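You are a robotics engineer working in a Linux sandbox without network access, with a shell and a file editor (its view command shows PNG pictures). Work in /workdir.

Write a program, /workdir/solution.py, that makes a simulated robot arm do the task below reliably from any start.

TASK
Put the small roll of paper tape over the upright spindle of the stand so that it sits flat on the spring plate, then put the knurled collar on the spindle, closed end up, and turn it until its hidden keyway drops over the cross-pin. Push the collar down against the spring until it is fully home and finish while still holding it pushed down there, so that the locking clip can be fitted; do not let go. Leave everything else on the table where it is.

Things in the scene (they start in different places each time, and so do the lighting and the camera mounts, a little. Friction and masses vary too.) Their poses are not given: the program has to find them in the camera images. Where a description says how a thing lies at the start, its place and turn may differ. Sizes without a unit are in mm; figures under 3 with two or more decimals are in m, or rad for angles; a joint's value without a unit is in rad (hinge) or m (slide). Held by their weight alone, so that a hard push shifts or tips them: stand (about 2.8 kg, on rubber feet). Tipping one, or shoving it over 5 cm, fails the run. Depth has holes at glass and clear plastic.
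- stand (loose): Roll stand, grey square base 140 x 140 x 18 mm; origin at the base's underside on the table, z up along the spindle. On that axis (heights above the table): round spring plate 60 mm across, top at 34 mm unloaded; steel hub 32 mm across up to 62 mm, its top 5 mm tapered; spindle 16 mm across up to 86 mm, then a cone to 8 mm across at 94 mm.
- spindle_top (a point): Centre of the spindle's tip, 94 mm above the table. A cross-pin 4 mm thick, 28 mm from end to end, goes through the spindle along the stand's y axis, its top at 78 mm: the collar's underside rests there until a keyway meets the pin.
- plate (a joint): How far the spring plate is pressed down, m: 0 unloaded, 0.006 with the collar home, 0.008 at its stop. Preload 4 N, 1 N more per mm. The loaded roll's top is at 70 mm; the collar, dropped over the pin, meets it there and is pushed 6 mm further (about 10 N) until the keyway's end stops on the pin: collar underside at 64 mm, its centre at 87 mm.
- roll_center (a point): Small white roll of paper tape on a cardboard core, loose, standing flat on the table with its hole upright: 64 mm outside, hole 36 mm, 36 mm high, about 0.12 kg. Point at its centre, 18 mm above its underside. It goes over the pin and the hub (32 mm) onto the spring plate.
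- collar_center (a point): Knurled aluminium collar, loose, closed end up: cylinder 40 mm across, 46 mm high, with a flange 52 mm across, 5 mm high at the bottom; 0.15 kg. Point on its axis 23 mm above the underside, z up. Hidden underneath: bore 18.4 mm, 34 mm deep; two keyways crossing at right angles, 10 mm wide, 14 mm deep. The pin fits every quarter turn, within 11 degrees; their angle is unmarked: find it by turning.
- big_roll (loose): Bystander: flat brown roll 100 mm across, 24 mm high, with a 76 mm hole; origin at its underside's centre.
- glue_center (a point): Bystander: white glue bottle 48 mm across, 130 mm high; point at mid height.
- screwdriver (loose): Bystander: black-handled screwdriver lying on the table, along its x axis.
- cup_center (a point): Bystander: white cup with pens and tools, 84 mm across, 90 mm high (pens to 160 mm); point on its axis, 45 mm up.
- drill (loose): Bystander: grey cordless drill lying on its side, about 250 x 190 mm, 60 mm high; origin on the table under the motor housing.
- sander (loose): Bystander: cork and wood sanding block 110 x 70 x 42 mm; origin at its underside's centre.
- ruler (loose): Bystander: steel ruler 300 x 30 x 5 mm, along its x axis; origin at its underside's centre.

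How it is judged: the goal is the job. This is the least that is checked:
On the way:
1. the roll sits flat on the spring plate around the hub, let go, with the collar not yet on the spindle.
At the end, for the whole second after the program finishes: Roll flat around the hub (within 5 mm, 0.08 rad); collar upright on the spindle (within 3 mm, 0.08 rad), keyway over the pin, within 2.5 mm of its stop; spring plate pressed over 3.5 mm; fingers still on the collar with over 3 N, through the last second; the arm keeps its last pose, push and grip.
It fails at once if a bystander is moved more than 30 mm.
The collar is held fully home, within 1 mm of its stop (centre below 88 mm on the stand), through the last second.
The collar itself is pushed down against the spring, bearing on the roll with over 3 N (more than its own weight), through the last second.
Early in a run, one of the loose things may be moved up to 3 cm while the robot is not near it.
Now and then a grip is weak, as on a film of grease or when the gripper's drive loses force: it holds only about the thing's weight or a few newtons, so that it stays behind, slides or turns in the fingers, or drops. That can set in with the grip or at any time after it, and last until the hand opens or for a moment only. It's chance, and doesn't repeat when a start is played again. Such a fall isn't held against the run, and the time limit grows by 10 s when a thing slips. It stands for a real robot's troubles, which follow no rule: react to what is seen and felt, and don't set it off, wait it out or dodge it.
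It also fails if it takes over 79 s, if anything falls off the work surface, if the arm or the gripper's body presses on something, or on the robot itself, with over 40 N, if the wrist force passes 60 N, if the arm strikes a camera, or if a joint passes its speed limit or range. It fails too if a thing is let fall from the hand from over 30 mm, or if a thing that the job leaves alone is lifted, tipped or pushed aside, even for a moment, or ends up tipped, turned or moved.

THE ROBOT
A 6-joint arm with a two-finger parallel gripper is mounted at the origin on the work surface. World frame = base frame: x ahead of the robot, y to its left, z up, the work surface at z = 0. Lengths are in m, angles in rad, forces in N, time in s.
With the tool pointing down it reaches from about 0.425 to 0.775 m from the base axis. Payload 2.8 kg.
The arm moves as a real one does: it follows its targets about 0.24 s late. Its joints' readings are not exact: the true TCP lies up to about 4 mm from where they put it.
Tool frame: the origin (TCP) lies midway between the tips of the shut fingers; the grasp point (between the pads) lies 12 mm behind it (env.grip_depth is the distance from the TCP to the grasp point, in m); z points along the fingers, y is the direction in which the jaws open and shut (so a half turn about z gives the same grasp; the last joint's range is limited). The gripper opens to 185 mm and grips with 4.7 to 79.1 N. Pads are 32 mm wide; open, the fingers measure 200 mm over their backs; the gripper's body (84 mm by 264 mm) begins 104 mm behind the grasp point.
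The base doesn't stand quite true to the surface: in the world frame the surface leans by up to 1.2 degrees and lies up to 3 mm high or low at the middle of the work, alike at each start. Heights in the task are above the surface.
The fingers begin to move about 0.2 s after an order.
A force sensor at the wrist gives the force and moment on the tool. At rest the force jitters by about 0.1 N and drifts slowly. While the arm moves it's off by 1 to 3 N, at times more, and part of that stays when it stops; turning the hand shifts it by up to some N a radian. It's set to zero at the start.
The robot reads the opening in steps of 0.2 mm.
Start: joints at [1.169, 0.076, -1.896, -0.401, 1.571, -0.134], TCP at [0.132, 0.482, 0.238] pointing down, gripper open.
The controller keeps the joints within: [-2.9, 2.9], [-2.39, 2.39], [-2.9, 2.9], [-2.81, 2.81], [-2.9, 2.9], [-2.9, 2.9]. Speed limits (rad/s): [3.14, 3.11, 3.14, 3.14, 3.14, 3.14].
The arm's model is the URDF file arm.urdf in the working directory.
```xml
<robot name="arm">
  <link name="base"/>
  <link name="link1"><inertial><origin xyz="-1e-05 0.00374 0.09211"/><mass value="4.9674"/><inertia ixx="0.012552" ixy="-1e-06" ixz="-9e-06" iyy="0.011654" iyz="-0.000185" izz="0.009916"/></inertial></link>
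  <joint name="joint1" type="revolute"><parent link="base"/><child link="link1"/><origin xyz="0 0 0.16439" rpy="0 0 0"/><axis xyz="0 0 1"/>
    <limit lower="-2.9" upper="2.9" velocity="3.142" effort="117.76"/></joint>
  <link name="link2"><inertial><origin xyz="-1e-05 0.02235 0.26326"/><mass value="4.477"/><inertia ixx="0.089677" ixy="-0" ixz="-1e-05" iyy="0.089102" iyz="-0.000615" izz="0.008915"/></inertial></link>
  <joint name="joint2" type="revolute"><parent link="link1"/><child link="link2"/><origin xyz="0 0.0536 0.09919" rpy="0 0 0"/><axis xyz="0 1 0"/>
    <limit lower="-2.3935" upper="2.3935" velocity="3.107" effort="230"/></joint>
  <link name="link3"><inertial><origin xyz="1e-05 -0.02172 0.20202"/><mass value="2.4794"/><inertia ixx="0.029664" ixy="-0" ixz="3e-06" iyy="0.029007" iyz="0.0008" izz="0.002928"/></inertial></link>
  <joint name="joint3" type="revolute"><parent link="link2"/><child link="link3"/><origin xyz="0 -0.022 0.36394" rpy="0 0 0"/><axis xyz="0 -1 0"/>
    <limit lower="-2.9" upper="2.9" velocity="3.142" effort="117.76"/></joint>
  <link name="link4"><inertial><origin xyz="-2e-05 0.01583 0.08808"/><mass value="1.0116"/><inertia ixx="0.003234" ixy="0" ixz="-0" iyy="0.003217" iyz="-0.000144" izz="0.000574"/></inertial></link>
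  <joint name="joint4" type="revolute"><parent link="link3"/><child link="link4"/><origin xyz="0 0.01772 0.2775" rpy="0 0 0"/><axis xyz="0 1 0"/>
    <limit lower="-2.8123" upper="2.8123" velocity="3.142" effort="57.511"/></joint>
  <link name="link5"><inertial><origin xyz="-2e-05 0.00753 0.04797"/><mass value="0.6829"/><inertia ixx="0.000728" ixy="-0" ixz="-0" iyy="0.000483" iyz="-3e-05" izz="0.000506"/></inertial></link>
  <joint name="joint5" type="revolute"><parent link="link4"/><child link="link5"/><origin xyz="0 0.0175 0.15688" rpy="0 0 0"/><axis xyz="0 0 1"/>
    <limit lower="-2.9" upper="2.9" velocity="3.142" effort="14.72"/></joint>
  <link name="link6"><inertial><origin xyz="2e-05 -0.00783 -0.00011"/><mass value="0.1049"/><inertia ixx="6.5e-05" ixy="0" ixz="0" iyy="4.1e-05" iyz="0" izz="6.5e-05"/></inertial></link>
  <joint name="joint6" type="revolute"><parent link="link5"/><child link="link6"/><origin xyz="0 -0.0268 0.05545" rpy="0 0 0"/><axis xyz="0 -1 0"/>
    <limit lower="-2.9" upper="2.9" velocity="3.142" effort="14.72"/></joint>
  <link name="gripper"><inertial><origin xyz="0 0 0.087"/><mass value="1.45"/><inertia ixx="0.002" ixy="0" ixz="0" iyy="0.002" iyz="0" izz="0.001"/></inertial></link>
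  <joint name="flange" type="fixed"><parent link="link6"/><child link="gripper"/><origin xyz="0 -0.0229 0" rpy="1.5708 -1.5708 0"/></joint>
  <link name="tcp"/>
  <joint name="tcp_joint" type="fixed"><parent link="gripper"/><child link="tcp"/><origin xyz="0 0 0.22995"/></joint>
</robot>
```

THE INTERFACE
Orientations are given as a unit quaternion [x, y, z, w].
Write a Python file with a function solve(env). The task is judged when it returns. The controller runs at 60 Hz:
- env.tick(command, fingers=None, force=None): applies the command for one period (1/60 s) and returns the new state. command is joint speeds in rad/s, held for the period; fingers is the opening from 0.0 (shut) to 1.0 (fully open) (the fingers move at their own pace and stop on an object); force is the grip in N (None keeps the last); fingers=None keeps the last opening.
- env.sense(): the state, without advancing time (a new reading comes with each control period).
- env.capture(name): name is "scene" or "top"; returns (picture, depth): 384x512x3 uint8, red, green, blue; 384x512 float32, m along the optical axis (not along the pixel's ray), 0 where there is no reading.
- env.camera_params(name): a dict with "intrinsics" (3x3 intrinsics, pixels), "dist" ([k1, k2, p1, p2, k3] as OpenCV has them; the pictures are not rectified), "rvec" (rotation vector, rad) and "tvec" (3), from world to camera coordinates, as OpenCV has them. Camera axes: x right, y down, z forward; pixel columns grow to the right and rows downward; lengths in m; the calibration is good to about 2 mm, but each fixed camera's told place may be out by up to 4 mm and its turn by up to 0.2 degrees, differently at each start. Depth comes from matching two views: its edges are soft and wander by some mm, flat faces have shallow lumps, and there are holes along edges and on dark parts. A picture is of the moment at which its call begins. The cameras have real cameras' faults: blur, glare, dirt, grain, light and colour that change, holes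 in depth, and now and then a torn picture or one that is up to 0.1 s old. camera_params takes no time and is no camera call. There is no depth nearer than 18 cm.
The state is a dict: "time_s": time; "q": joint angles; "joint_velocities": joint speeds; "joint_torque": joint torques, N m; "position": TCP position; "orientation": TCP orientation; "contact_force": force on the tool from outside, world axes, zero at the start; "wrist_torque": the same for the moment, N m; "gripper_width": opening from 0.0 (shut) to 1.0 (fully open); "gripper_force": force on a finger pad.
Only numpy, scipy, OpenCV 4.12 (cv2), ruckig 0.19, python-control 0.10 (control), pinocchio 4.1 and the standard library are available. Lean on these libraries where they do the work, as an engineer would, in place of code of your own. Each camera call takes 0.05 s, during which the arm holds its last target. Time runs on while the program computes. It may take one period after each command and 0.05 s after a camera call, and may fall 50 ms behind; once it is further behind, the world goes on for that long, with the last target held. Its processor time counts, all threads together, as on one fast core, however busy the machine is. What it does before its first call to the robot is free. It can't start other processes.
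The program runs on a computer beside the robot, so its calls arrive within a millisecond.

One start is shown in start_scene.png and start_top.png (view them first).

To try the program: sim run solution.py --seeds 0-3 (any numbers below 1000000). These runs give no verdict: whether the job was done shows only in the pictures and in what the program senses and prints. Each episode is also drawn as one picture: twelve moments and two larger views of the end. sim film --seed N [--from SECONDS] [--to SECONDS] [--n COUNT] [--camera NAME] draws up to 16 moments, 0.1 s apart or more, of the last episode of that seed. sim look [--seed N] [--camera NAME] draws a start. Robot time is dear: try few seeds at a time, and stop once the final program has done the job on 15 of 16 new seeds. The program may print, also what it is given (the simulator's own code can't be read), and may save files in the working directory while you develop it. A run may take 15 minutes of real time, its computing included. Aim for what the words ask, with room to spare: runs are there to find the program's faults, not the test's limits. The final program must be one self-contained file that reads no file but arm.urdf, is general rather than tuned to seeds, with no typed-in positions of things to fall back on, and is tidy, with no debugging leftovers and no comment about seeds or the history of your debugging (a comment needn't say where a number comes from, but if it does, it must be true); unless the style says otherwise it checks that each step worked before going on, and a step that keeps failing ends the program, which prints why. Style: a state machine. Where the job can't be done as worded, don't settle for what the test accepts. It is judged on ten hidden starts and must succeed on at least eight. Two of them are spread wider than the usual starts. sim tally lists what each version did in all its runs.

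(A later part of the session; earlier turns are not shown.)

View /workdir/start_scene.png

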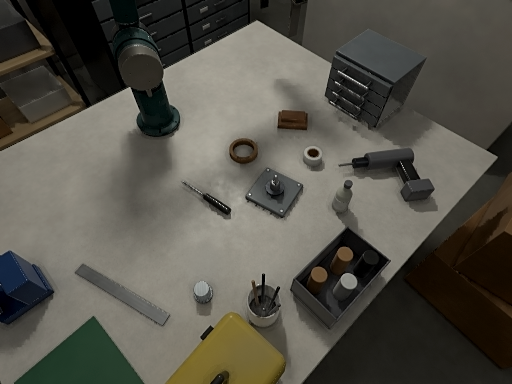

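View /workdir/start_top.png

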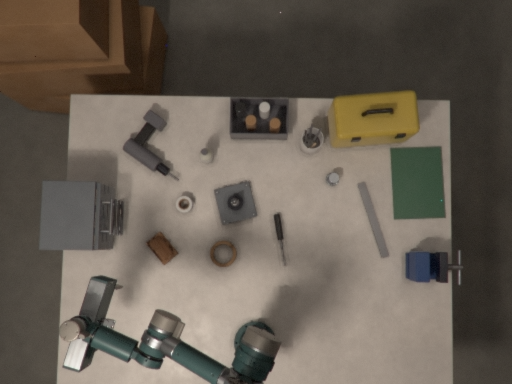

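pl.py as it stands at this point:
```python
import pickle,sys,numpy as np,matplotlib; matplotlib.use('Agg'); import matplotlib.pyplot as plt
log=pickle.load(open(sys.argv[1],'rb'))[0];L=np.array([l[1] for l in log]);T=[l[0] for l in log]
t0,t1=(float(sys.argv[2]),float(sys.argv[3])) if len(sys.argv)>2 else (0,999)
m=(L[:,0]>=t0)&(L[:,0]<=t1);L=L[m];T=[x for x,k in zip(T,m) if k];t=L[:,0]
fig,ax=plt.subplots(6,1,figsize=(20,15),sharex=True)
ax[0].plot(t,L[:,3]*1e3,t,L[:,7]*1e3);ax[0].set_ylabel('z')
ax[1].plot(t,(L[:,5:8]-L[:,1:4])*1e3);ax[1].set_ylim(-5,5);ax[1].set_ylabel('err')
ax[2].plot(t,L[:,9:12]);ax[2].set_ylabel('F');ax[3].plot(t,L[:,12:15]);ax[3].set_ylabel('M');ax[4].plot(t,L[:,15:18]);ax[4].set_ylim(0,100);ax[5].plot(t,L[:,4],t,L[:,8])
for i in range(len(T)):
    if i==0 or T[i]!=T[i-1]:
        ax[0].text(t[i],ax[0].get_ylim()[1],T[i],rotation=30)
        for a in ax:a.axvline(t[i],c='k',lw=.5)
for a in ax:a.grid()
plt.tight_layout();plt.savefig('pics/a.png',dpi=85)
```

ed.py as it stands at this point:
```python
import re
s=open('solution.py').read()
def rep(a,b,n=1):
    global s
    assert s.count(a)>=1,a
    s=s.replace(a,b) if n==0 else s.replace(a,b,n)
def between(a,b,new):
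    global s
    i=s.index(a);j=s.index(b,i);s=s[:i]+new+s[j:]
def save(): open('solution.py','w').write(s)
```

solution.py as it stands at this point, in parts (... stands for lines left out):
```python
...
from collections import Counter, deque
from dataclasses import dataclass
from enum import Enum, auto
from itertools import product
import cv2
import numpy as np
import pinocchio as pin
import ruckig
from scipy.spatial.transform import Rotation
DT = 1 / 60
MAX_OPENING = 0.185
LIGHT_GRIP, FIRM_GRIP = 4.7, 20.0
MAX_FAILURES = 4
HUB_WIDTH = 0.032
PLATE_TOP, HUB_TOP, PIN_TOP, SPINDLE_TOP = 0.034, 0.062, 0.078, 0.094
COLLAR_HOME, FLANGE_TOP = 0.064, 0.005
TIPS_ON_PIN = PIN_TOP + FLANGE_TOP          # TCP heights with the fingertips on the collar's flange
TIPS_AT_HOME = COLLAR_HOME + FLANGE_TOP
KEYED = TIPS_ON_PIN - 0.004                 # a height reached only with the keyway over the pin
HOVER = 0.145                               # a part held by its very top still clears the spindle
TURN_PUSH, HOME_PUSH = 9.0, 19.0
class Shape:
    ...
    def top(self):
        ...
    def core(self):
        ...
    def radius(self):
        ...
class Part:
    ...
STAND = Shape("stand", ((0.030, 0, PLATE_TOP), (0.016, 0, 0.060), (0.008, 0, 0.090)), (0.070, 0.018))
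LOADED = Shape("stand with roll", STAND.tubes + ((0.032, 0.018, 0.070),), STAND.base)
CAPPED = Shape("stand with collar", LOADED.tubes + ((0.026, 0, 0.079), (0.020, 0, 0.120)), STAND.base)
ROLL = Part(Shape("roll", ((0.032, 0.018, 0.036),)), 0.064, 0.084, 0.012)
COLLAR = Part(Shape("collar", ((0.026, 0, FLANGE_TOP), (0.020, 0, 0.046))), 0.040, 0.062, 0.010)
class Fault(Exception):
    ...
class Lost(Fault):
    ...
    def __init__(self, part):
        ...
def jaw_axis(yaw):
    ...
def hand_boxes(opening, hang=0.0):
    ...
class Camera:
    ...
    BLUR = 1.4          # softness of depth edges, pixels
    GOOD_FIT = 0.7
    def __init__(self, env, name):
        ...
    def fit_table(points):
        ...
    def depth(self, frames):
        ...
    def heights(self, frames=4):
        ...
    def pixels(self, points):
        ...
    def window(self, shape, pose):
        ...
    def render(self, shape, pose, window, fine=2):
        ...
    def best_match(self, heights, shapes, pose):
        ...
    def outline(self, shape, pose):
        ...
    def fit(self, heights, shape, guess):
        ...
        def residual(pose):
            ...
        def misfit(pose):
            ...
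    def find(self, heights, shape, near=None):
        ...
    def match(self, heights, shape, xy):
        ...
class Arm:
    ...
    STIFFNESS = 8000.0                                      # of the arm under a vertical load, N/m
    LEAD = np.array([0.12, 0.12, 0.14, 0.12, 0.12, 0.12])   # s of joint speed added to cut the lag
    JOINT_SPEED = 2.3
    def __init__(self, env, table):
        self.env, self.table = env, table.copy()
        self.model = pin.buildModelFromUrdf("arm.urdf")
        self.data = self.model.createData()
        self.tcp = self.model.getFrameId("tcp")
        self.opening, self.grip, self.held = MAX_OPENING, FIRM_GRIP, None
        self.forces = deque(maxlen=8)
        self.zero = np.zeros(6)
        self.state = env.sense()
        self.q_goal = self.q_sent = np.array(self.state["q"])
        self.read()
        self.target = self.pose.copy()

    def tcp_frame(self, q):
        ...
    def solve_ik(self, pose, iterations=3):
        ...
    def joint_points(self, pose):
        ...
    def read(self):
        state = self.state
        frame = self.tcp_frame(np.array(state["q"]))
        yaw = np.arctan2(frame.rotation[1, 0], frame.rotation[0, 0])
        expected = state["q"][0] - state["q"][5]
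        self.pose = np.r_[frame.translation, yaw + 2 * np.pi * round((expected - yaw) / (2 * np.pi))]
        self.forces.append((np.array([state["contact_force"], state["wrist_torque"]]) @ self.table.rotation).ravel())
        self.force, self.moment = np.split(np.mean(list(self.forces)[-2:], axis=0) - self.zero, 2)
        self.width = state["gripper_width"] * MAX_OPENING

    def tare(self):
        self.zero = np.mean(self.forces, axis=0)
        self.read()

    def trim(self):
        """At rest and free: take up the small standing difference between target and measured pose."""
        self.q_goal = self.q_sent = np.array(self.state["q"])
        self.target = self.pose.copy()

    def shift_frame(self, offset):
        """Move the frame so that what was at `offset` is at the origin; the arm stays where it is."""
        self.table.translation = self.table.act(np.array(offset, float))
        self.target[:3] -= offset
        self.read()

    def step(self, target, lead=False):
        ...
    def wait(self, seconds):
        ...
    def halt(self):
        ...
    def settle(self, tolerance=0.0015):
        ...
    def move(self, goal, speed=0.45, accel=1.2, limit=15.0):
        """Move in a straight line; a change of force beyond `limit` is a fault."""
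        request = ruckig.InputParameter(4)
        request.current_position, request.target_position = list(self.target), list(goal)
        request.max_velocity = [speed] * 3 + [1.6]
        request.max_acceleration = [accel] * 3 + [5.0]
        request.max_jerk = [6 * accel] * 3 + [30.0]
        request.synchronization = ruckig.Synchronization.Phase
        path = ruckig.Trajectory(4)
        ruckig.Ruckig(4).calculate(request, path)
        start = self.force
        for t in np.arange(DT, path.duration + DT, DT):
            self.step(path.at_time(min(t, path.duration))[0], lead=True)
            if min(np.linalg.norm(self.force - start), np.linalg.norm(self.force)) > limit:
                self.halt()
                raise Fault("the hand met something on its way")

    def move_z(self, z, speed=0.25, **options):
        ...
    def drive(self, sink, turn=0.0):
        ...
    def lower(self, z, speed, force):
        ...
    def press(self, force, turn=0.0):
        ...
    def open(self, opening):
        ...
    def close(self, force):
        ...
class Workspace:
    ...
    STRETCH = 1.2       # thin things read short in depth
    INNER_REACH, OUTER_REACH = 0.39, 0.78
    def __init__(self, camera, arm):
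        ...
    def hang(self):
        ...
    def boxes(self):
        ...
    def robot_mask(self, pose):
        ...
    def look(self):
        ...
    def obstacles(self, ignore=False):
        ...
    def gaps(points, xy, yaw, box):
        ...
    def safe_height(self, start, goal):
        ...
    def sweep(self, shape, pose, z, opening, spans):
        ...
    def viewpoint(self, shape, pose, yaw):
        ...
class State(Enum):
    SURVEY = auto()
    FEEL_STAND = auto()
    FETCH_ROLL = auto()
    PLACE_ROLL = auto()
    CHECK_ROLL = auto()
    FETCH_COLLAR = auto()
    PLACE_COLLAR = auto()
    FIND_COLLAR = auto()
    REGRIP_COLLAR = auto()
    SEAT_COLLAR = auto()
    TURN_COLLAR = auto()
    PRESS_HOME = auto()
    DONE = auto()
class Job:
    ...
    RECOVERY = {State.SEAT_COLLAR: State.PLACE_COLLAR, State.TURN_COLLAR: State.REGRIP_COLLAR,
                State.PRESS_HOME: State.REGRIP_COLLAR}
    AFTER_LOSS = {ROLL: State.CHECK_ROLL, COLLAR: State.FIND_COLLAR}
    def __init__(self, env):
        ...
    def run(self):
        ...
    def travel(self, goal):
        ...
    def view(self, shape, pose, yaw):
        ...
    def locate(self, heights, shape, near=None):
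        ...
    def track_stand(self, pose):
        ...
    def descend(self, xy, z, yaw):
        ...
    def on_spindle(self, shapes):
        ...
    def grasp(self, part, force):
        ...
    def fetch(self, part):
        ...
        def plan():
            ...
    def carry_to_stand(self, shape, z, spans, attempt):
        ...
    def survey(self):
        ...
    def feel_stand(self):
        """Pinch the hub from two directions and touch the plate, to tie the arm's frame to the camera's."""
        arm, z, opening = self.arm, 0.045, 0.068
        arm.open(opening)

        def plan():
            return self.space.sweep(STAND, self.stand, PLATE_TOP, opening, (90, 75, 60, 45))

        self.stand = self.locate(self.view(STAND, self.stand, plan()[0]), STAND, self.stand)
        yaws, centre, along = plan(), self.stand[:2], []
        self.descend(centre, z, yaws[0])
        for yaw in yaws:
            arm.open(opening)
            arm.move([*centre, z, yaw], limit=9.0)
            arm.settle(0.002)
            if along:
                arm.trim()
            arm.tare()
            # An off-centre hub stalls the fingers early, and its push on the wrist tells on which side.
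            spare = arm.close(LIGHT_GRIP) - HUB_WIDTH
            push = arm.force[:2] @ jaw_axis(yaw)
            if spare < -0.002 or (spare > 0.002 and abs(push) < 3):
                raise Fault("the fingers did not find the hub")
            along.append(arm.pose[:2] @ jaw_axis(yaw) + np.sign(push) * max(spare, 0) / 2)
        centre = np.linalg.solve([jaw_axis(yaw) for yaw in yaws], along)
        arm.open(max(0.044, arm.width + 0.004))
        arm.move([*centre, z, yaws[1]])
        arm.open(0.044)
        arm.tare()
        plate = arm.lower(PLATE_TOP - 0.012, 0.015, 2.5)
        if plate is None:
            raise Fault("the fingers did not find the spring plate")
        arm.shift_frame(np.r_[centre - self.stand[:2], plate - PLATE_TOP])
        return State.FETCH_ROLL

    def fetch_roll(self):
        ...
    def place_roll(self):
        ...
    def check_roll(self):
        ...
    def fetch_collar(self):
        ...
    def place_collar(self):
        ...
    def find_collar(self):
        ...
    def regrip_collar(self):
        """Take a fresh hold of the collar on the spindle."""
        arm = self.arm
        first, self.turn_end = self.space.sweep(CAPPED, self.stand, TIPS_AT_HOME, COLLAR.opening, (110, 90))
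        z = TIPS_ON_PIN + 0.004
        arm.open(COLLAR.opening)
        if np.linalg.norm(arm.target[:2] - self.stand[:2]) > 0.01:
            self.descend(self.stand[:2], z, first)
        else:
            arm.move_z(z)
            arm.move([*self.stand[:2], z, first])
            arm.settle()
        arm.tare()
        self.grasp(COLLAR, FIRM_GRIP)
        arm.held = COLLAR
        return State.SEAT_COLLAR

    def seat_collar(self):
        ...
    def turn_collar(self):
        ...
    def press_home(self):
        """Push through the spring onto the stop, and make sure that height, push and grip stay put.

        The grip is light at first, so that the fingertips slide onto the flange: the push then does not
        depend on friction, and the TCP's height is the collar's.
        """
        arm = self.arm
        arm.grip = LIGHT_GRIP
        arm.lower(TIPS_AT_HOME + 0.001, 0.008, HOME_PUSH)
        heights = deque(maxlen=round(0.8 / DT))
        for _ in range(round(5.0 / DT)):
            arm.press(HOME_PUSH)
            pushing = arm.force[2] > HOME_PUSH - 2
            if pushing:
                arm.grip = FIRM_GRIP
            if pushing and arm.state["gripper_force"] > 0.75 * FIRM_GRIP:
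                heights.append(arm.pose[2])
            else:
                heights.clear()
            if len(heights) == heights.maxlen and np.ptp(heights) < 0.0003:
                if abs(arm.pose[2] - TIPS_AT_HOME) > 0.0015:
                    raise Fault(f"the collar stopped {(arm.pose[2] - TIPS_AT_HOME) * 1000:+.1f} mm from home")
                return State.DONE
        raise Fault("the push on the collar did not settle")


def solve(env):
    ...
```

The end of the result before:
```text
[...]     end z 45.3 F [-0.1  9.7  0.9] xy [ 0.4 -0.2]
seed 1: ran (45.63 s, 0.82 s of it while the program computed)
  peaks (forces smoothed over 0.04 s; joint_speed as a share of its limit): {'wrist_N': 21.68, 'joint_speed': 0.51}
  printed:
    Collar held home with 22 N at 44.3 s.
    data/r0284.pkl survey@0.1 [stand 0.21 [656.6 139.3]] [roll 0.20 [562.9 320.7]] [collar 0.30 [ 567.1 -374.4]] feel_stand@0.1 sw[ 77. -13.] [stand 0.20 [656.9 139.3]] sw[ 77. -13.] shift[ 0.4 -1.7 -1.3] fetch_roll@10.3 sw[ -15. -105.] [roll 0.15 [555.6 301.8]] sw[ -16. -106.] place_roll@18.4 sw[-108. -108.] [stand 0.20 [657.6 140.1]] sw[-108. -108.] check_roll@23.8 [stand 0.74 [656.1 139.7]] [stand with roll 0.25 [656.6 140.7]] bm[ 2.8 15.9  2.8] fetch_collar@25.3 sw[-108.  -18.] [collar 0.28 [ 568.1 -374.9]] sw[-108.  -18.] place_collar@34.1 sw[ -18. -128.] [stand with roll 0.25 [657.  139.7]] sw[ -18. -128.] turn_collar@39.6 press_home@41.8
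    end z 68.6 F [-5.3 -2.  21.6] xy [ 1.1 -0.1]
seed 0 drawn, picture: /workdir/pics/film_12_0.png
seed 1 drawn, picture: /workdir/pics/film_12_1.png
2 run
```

```bash
cd /workdir; python pl.py data/r0284.pkl 37 46; cp pics/a.png pics/b.png; python pl.py data/r6605.pkl 3 15
```

View /workdir/pics/a.png

View /workdir/pics/b.png

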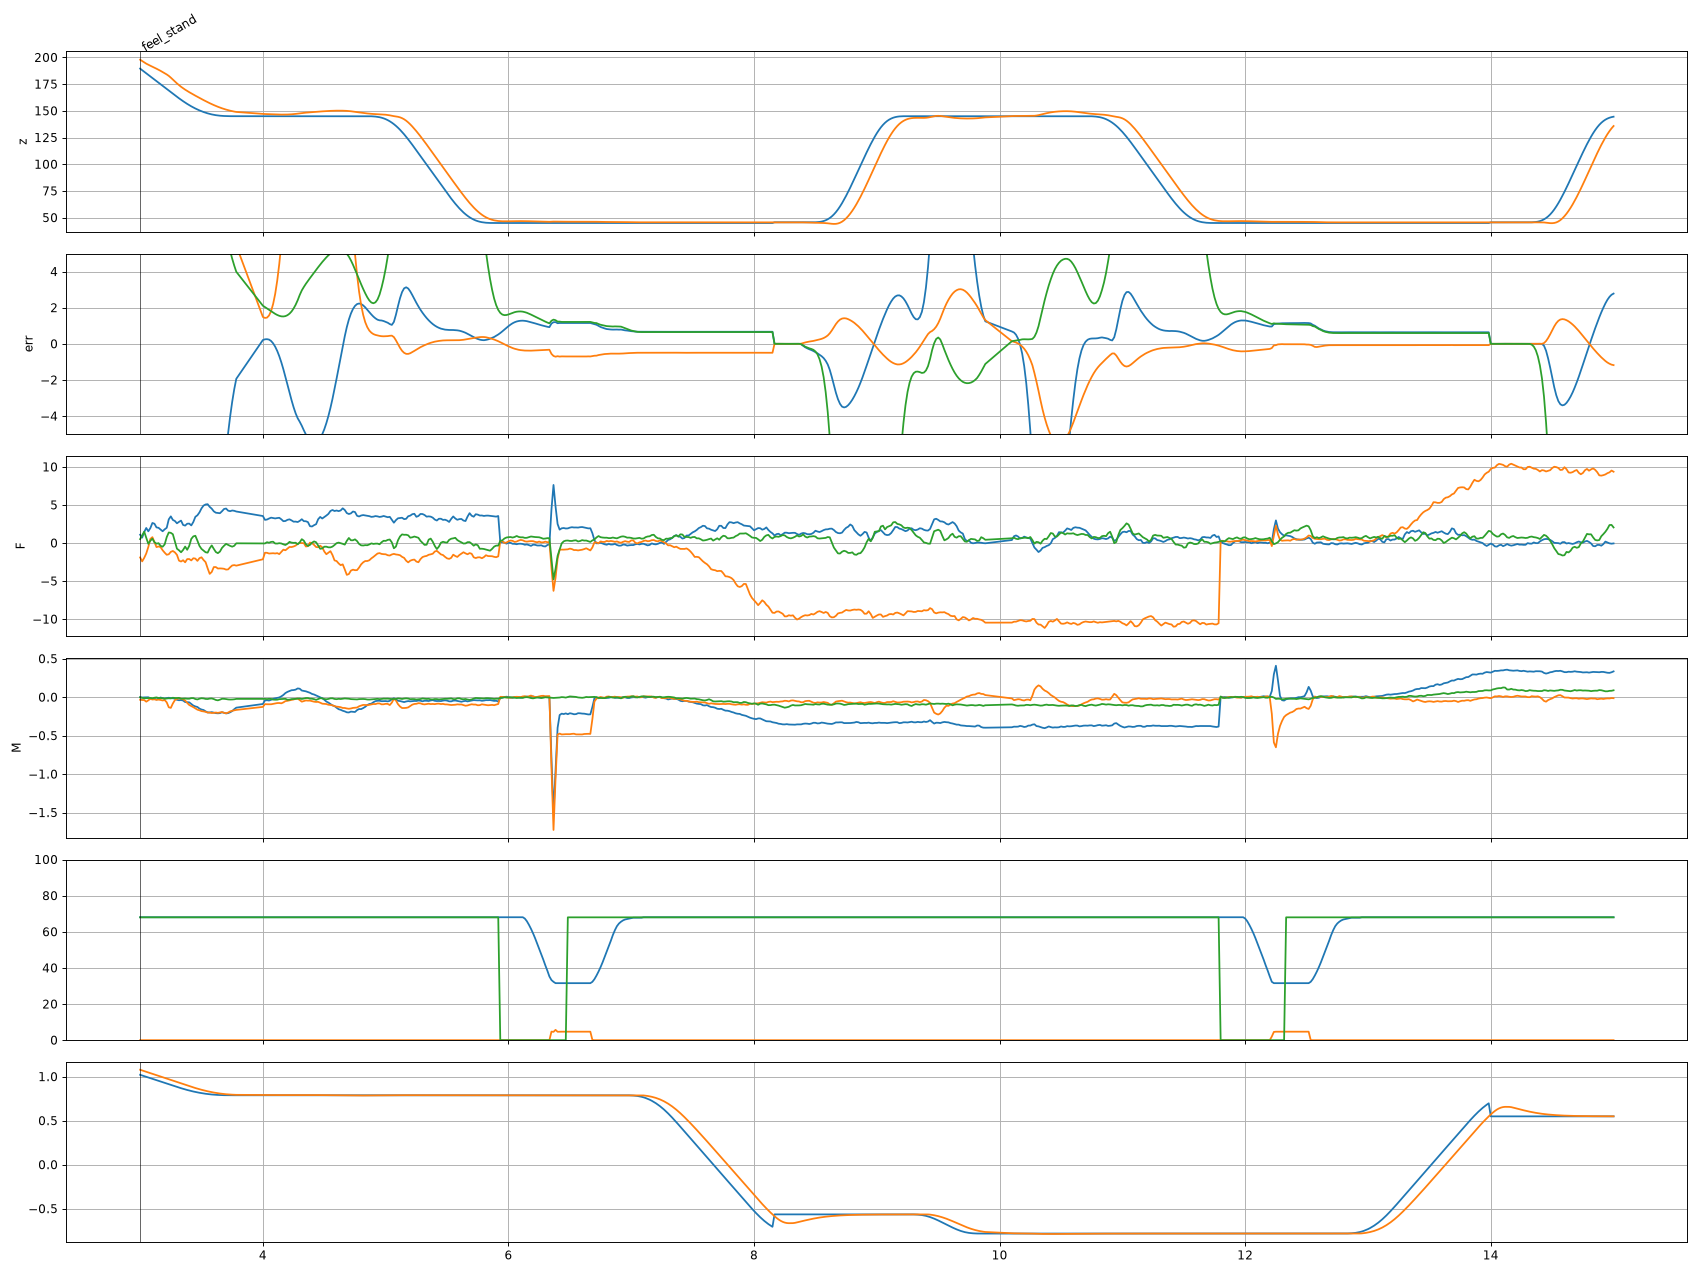

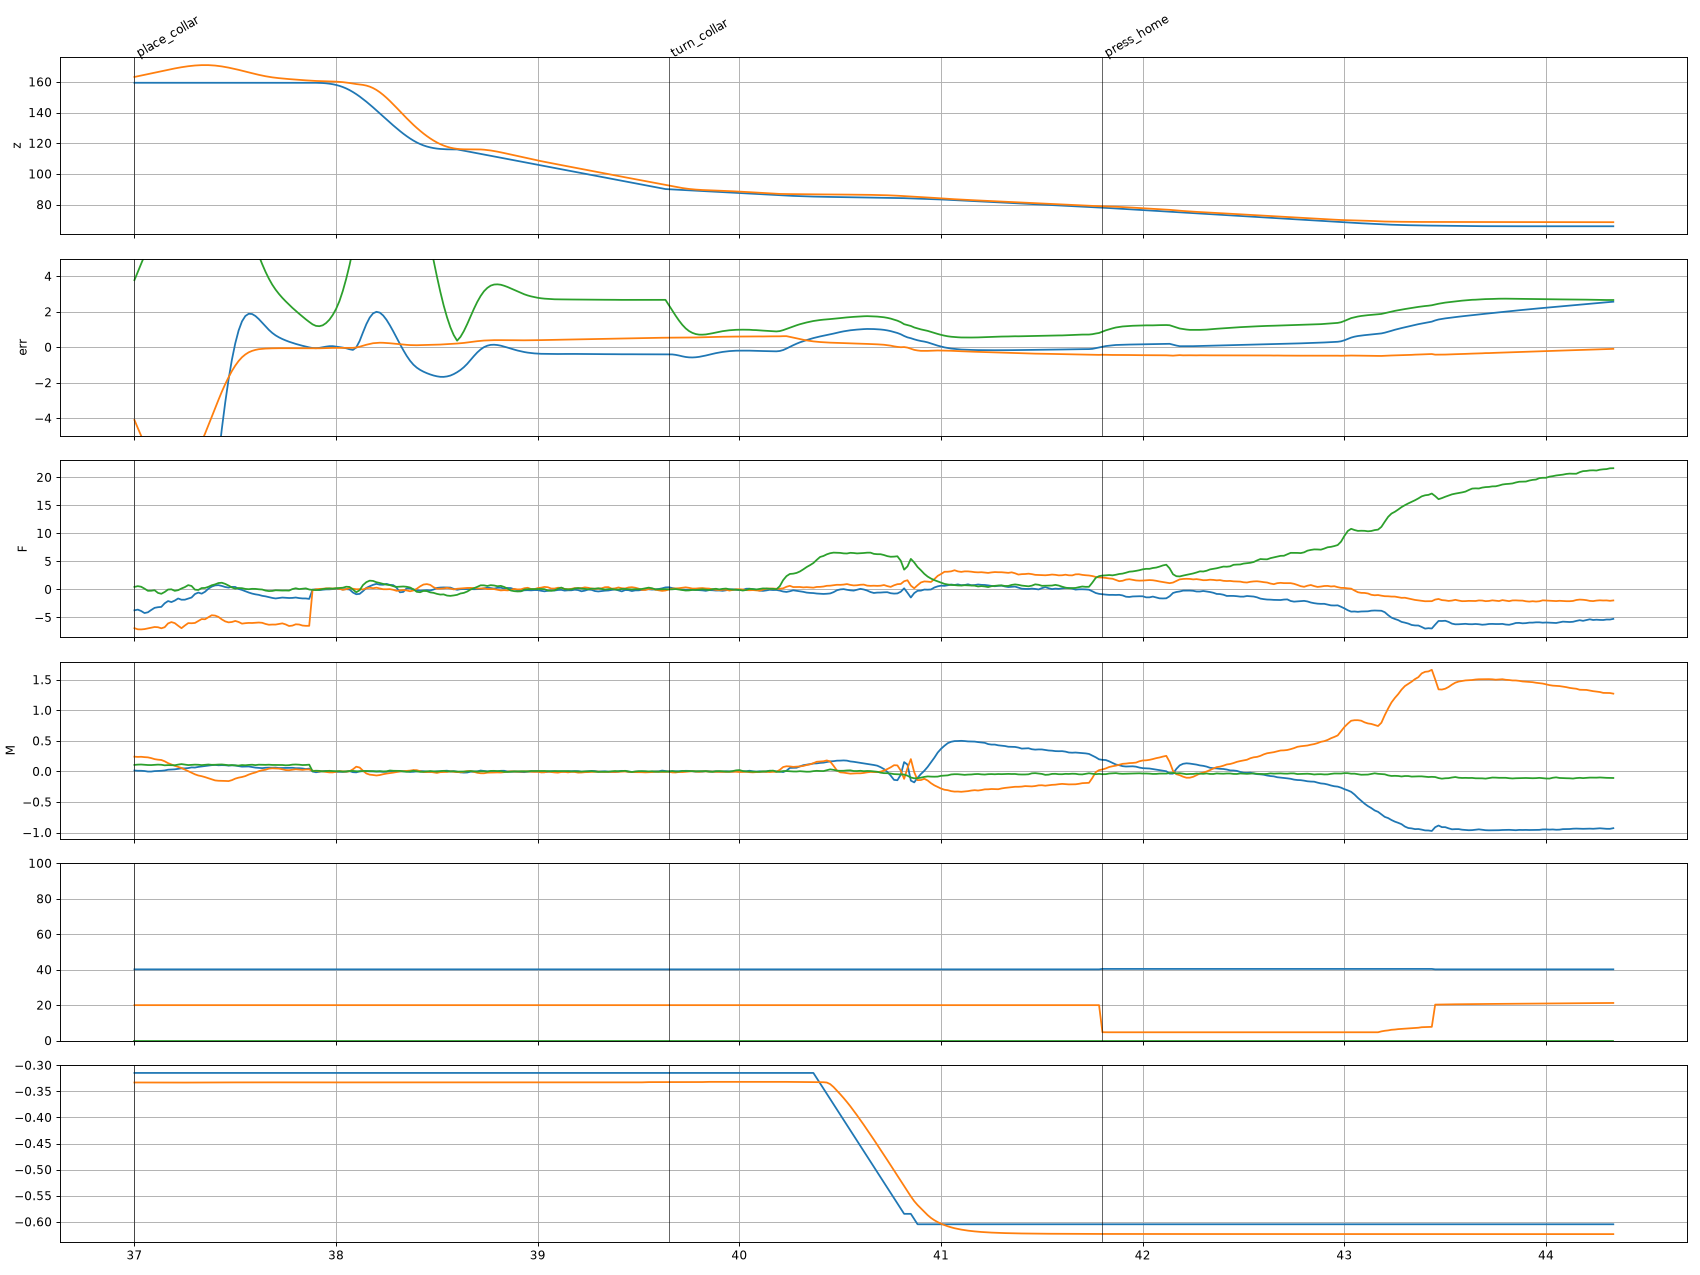

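```bash
cd /workdir; cat > e2.py <<'E'
from ed import *
rep('''        self.zero = np.zeros(6)
''','''        self.zero = np.zeros(6)
        self.turning_bias = 0j      # side force error that turns with the hand, as x + iy
''')
rep('''        self.forces.append((np.array([state["contact_force"], state["wrist_torque"]]) @ self.table.rotation).ravel())
''','''        wrench = (np.array([state["contact_force"], state["wrist_torque"]]) @ self.table.rotation).ravel()
        bias = self.turning_bias * np.exp(1j * yaw)
        self.forces.append(wrench - [bias.real, bias.imag, 0, 0, 0, 0])
''')
between("    def trim(self):","    def shift_frame",'''    def calibrating_turn(self, yaw):
        """Turn the free hand in place, and learn the force sensor's turning bias and the joints' sag."""
        self.tare()
        before = self.pose[3]
        self.move([*self.target[:3], yaw], limit=9.0)
        self.wait(0.45)
        change = np.mean(self.forces, axis=0) - self.zero
        self.turning_bias += complex(*change[:2]) / (np.exp(1j * self.pose[3]) - np.exp(1j * before))
        self.q_goal = self.q_sent = np.array(self.state["q"])
        self.target = self.pose.copy()
        self.wait(self.forces.maxlen * DT)

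''')
rep('''        start = self.force
''','''        start = self.force
        if not self.turning_bias:
            limit += 10 * abs(goal[3] - self.target[3])
''')
rep('''            arm.open(opening)
            arm.move([*centre, z, yaw], limit=9.0)
            arm.settle(0.002)
            if along:
                arm.trim()
''','''            if along:
                arm.open(opening)
                arm.calibrating_turn(yaw)
''')
rep('''        arm.open(COLLAR.opening)
        if np''','''        if arm.held:        # ease off the pin or the spring first
            arm.move_z(max(arm.pose[2] + 0.001, TIPS_AT_HOME + 0.007), speed=0.05, limit=30.0)
            arm.settle()
        arm.open(COLLAR.opening)
        if np''')
rep("range(round(5.0 / DT))","range(round(4.0 / DT))")
save()
E
python e2.py
cat >> dbg_tail.py <<'E'
_ct=Arm.calibrating_turn
def _c(s,y):
    _ct(s,y);_ev.append('bias%s'%np.round(s.turning_bias,1))
Arm.calibrating_turn=_c
E
cat solution.py dbg_tail.py > dbg.py; sim run dbg.py --seeds 0;  sim run dbg.py --seeds 4-7
```

```text
seed 0: ran (44.44 s, 0.86 s of it while the program computed)
  peaks (forces smoothed over 0.04 s; joint_speed as a share of its limit): {'wrist_N': 18.91, 'joint_speed': 0.51}
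  printed:
    Collar held home with 18 N at 43.1 s.
    data/r6605.pkl survey@0.1 [stand 0.16 [ 516.6 -136.5]] [roll 0.24 [609.4 228.1]] [collar 0.27 [ 463.8 -268.6]] feel_stand@0.1 sw[ 45. -45.] [stand 0.18 [ 516.3 -136.4]] sw[ 45. -45.] bias(7.5+0.6j) shift[ 1.1 -0.8 -4.9] fetch_roll@11.2 sw[-54.  36.] [roll 0.31 [619.3 240.7]] sw[-64.  26.] place_roll@19.8 sw[25. 25.] [stand 0.19 [ 515.6 -136.1]] sw[25. 25.] check_roll@25.9 [stand 0.62 [ 514.5 -136. ]] [stand with roll 0.22 [ 515.3 -136. ]] bm[ 3.  14.5  3. ] fetch_collar@27.4 sw[ 25. 115.] [collar 0.39 [ 463.5 -268.9]] sw[ 10. 100.] place_collar@34.9 sw[100. -10.] [stand with roll 0.23 [ 515.1 -135.6]] sw[100. -10.] turn_collar@39.1 press_home@40.8
    end z 68.8 F [-2.9  1.5 18.2] xy [ 1.2 -0.2]
seed 0 drawn, picture: /workdir/pics/film_13_0.png
1 run
seed 4: ran (46.33 s, 0.82 s of it while the program computed)
  peaks (forces smoothed over 0.04 s; joint_speed as a share of its limit): {'wrist_N': 18.19, 'joint_speed': 0.51}
  printed:
    Collar held home with 19 N at 45.0 s.
    data/r6971.pkl survey@0.1 [stand 0.19 [558.3 -27.5]] [roll 0.38 [522.8 357.3]] [collar 0.27 [ 639.8 -322.3]] feel_stand@0.1 sw[ 72. -18.] [stand 0.21 [558.7 -27.5]] sw[ 72. -18.] bias(-2.9+2.3j) shift[ 0.4 -3.1 -3.7] fetch_roll@10.9 sw[ -21. -111.] [roll 0.40 [512.7 374.5]] sw[ 51. 141.] place_roll@20.5 sw[142. 142.] [stand 0.13 [556.3 -26.3]] sw[142. 142.] check_roll@27.0 [stand 0.69 [555.7 -26.4]] [stand with roll 0.21 [556.4 -26.7]] bm[ 2.6 15.3  2.6] fetch_collar@28.3 sw[18. 18.] [collar 0.24 [ 638.7 -322.6]] sw[18. 18.] place_collar@34.6 sw[ 17. -93.] [stand with roll 0.24 [556.4 -27.1]] sw[ 17. -93.] turn_collar@39.4 press_home@42.7
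    end z 68.8 F [-3.   0.7 18.8] xy [ 3.7 -1.9]
seed 5: ran (49.37 s, 0.8 s of it while the program computed)
  peaks (forces smoothed over 0.04 s; joint_speed as a share of its limit): {'wrist_N': 19.35, 'joint_speed': 0.51}
  printed:
    5.5 s, FEEL_STAND: the hand met something on its way
    Collar held home with 20 N at 48.1 s.
    data/r7229.pkl survey@0.1 [stand 0.21 [577.2 139.4]] [roll 0.23 [ 548.3 -337.9]] [collar 0.40 [403.  396.4]] feel_stand@0.1 sw[ 74. -16.] [stand 0.23 [576.4 139. ]] sw[ 74. -16.] feel_stand@5.5 sw[ 74. -16.] [stand 0.20 [594.4 125.9]] sw[ 72. -18.] bias(2.4+1.6j) shift[-0.1 -1.2  0.4] fetch_roll@13.8 sw[ -17. -107.] [roll 0.25 [ 549.2 -338. ]] sw[ -17. -107.] place_roll@22.7 sw[-108. -108.] [stand 0.18 [594.9 125.5]] sw[-108. -108.] check_roll@29.5 [stand 0.59 [593.6 126. ]] [stand with roll 0.28 [594.9 126.3]] bm[ 3.5 12.1  3.5] fetch_collar@31.0 sw[ 45. 120.] [collar 0.31 [401.7 395.1]] sw[ 45. 120.] place_collar@39.4 sw[122.  12.] [stand with roll 0.28 [594.7 126.7]] sw[122.  12.] turn_collar@43.6 press_home@45.8
    end z 68.6 F [-5.1  0.  19.9] xy [ 0.9 -0. ]
seed 6: ran (45.63 s, 0.83 s of it while the program computed)
  peaks (forces smoothed over 0.04 s; joint_speed as a share of its limit): {'wrist_N': 19.75, 'joint_speed': 0.53}
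  printed:
    Collar held home with 18 N at 44.3 s.
    data/r0403.pkl survey@0.1 [stand 0.22 [516.8  63.5]] [roll 0.38 [ 556.2 -401.8]] [collar 0.24 [607.5 377.1]] feel_stand@0.1 sw[ 77. -13.] [stand 0.21 [516.3  63.5]] sw[ 77. -13.] bias(4.3-0.7j) shift[-1.1 -2.9 -2.3] fetch_roll@10.6 sw[ -11. -101.] [roll 0.26 [ 539.8 -410.2]] sw[ -7. -97.] place_roll@19.5 sw[-98. -98.] [stand 0.20 [516.   63.1]] sw[-98. -98.] check_roll@26.2 [stand 0.69 [514.8  62.6]] [stand with roll 0.23 [515.2  63.1]] bm[ 2.7 14.8  2.7] fetch_collar@27.6 sw[-98.  -8.] [collar 0.18 [607.2 375. ]] sw[-98.  -8.] place_collar@35.0 sw[  -8. -118.] [stand with roll 0.24 [514.8  63.6]] sw[  -8. -118.] turn_collar@39.4 press_home@42.0
    end z 68.8 F [-3.7  1.1 17.9] xy [ 1.3 -0.5]
seed 7: ran (43.67 s, 0.83 s of it while the program computed)
  peaks (forces smoothed over 0.04 s; joint_speed as a share of its limit): {'wrist_N': 19.99, 'joint_speed': 0.51}
  printed:
    Collar held home with 18 N at 42.4 s.
    data/r7498.pkl survey@0.1 [stand 0.18 [498.8 122.7]] [roll 0.37 [635.6 259.6]] [collar 0.22 [ 386.2 -287.2]] feel_stand@0.1 sw[ 74. -16.] [stand 0.17 [499.2 122.7]] sw[ 74. -16.] bias(1.7-1.8j) shift[ 0.1 -1.7 -1.9] fetch_roll@10.3 sw[ 17. -58.] [roll 0.34 [636.1 259. ]] sw[ 17. -58.] place_roll@18.6 sw[-56. -56.] [stand 0.16 [498.7 122.5]] sw[-56. -56.] check_roll@23.6 [stand 0.63 [497.3 122.9]] [stand with roll 0.21 [498.4 122.1]] bm[ 2.7 12.7  2.7] fetch_collar@25.0 sw[-137. -137.] [collar 0.35 [ 410.  -279.9]] sw[-134.  -44.] place_collar@33.3 sw[-46.  64.] [stand with roll 0.20 [498.2 122.9]] sw[-46.  64.] turn_collar@38.3 press_home@40.1
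    end z 68.8 F [-3.6 -0.4 18.1] xy [ 1.3 -0.4]
seed 4 drawn, picture: /workdir/pics/film_17_4.png
seed 5 drawn, picture: /workdir/pics/film_17_5.png
seed 6 drawn, picture: /workdir/pics/film_17_6.png
seed 7 drawn, picture: /workdir/pics/film_17_7.png
4 run
```

```bash
cd /workdir; sim film --seed 5 --from 2.4 --to 5.4 --n 16; python pl.py data/r7229.pkl 1 8; python -c "
import pickle;l=pickle.load(open('data/r7229.pkl','rb'));print([x[0] for x in l[1]])
import numpy as np
for t,r in l[0][::12]:
    if r[0]<6:print(r[[0,5,6,7,9,10,11]].round(3))"; ls -t pics | head -3
```

```text
picture: /workdir/pics/part_0_5.png
[0.15, 3.5333, 6.7333, 16.55, 24.5167, 30.9667, 33.75, 40.45]
[ 1.167  0.136  0.479  0.252 -0.106 -0.068  0.015]
[ 1.367  0.137  0.48   0.253 -0.06  -0.113 -0.134]
[ 1.567  0.137  0.48   0.254  0.027 -0.099  0.093]
[ 1.767  0.136  0.48   0.254 -0.1   -0.253  0.073]
[ 1.967  0.136  0.48   0.253 -0.107 -0.14   0.105]
[ 2.167  0.136  0.48   0.253 -0.118 -0.045 -0.218]
[ 2.367  0.147  0.471  0.248 -2.315  1.385  0.482]
[ 2.567  0.199  0.432  0.232 -0.661  0.34   0.299]
[ 2.767  0.284  0.372  0.213  0.046 -0.401  0.009]
[ 2.967  0.373  0.308  0.191  0.797 -0.88   0.119]
[ 3.167  0.464  0.244  0.171  0.759 -1.593  0.355]
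[ 3.367  0.532  0.195  0.155  2.256 -0.785  0.328]
[ 3.767  0.556  0.175  0.147  0.015 -0.115  0.051]
[ 3.967  0.559  0.171  0.147 -0.819  1.07  -0.045]
[ 4.167  0.573  0.15   0.148  0.049 -0.617  0.072]
[ 4.367  0.578  0.14   0.146  0.401 -0.264  0.01 ]
[ 4.567  0.579  0.14   0.144  0.109 -0.011  1.108]
[ 4.767  0.578  0.14   0.121 -0.592  0.482  0.307]
[ 4.967  0.577  0.139  0.089 -0.578  0.605 -0.456]
[ 5.167  0.577  0.139  0.06  -8.441 -1.27  17.793]
[ 5.367  0.58   0.14   0.056  5.584 -0.848  8.962]
[ 5.567  0.578  0.139  0.057  9.91   0.381 -1.069]
[ 5.767  0.575  0.139  0.063 -0.074  0.497 -1.712]
[ 5.967  0.577  0.139  0.101 -0.765 -0.401  0.22 ]
a.png
part_0_5.png
film_17_7.png
```

View /workdir/pics/part_0_5.png

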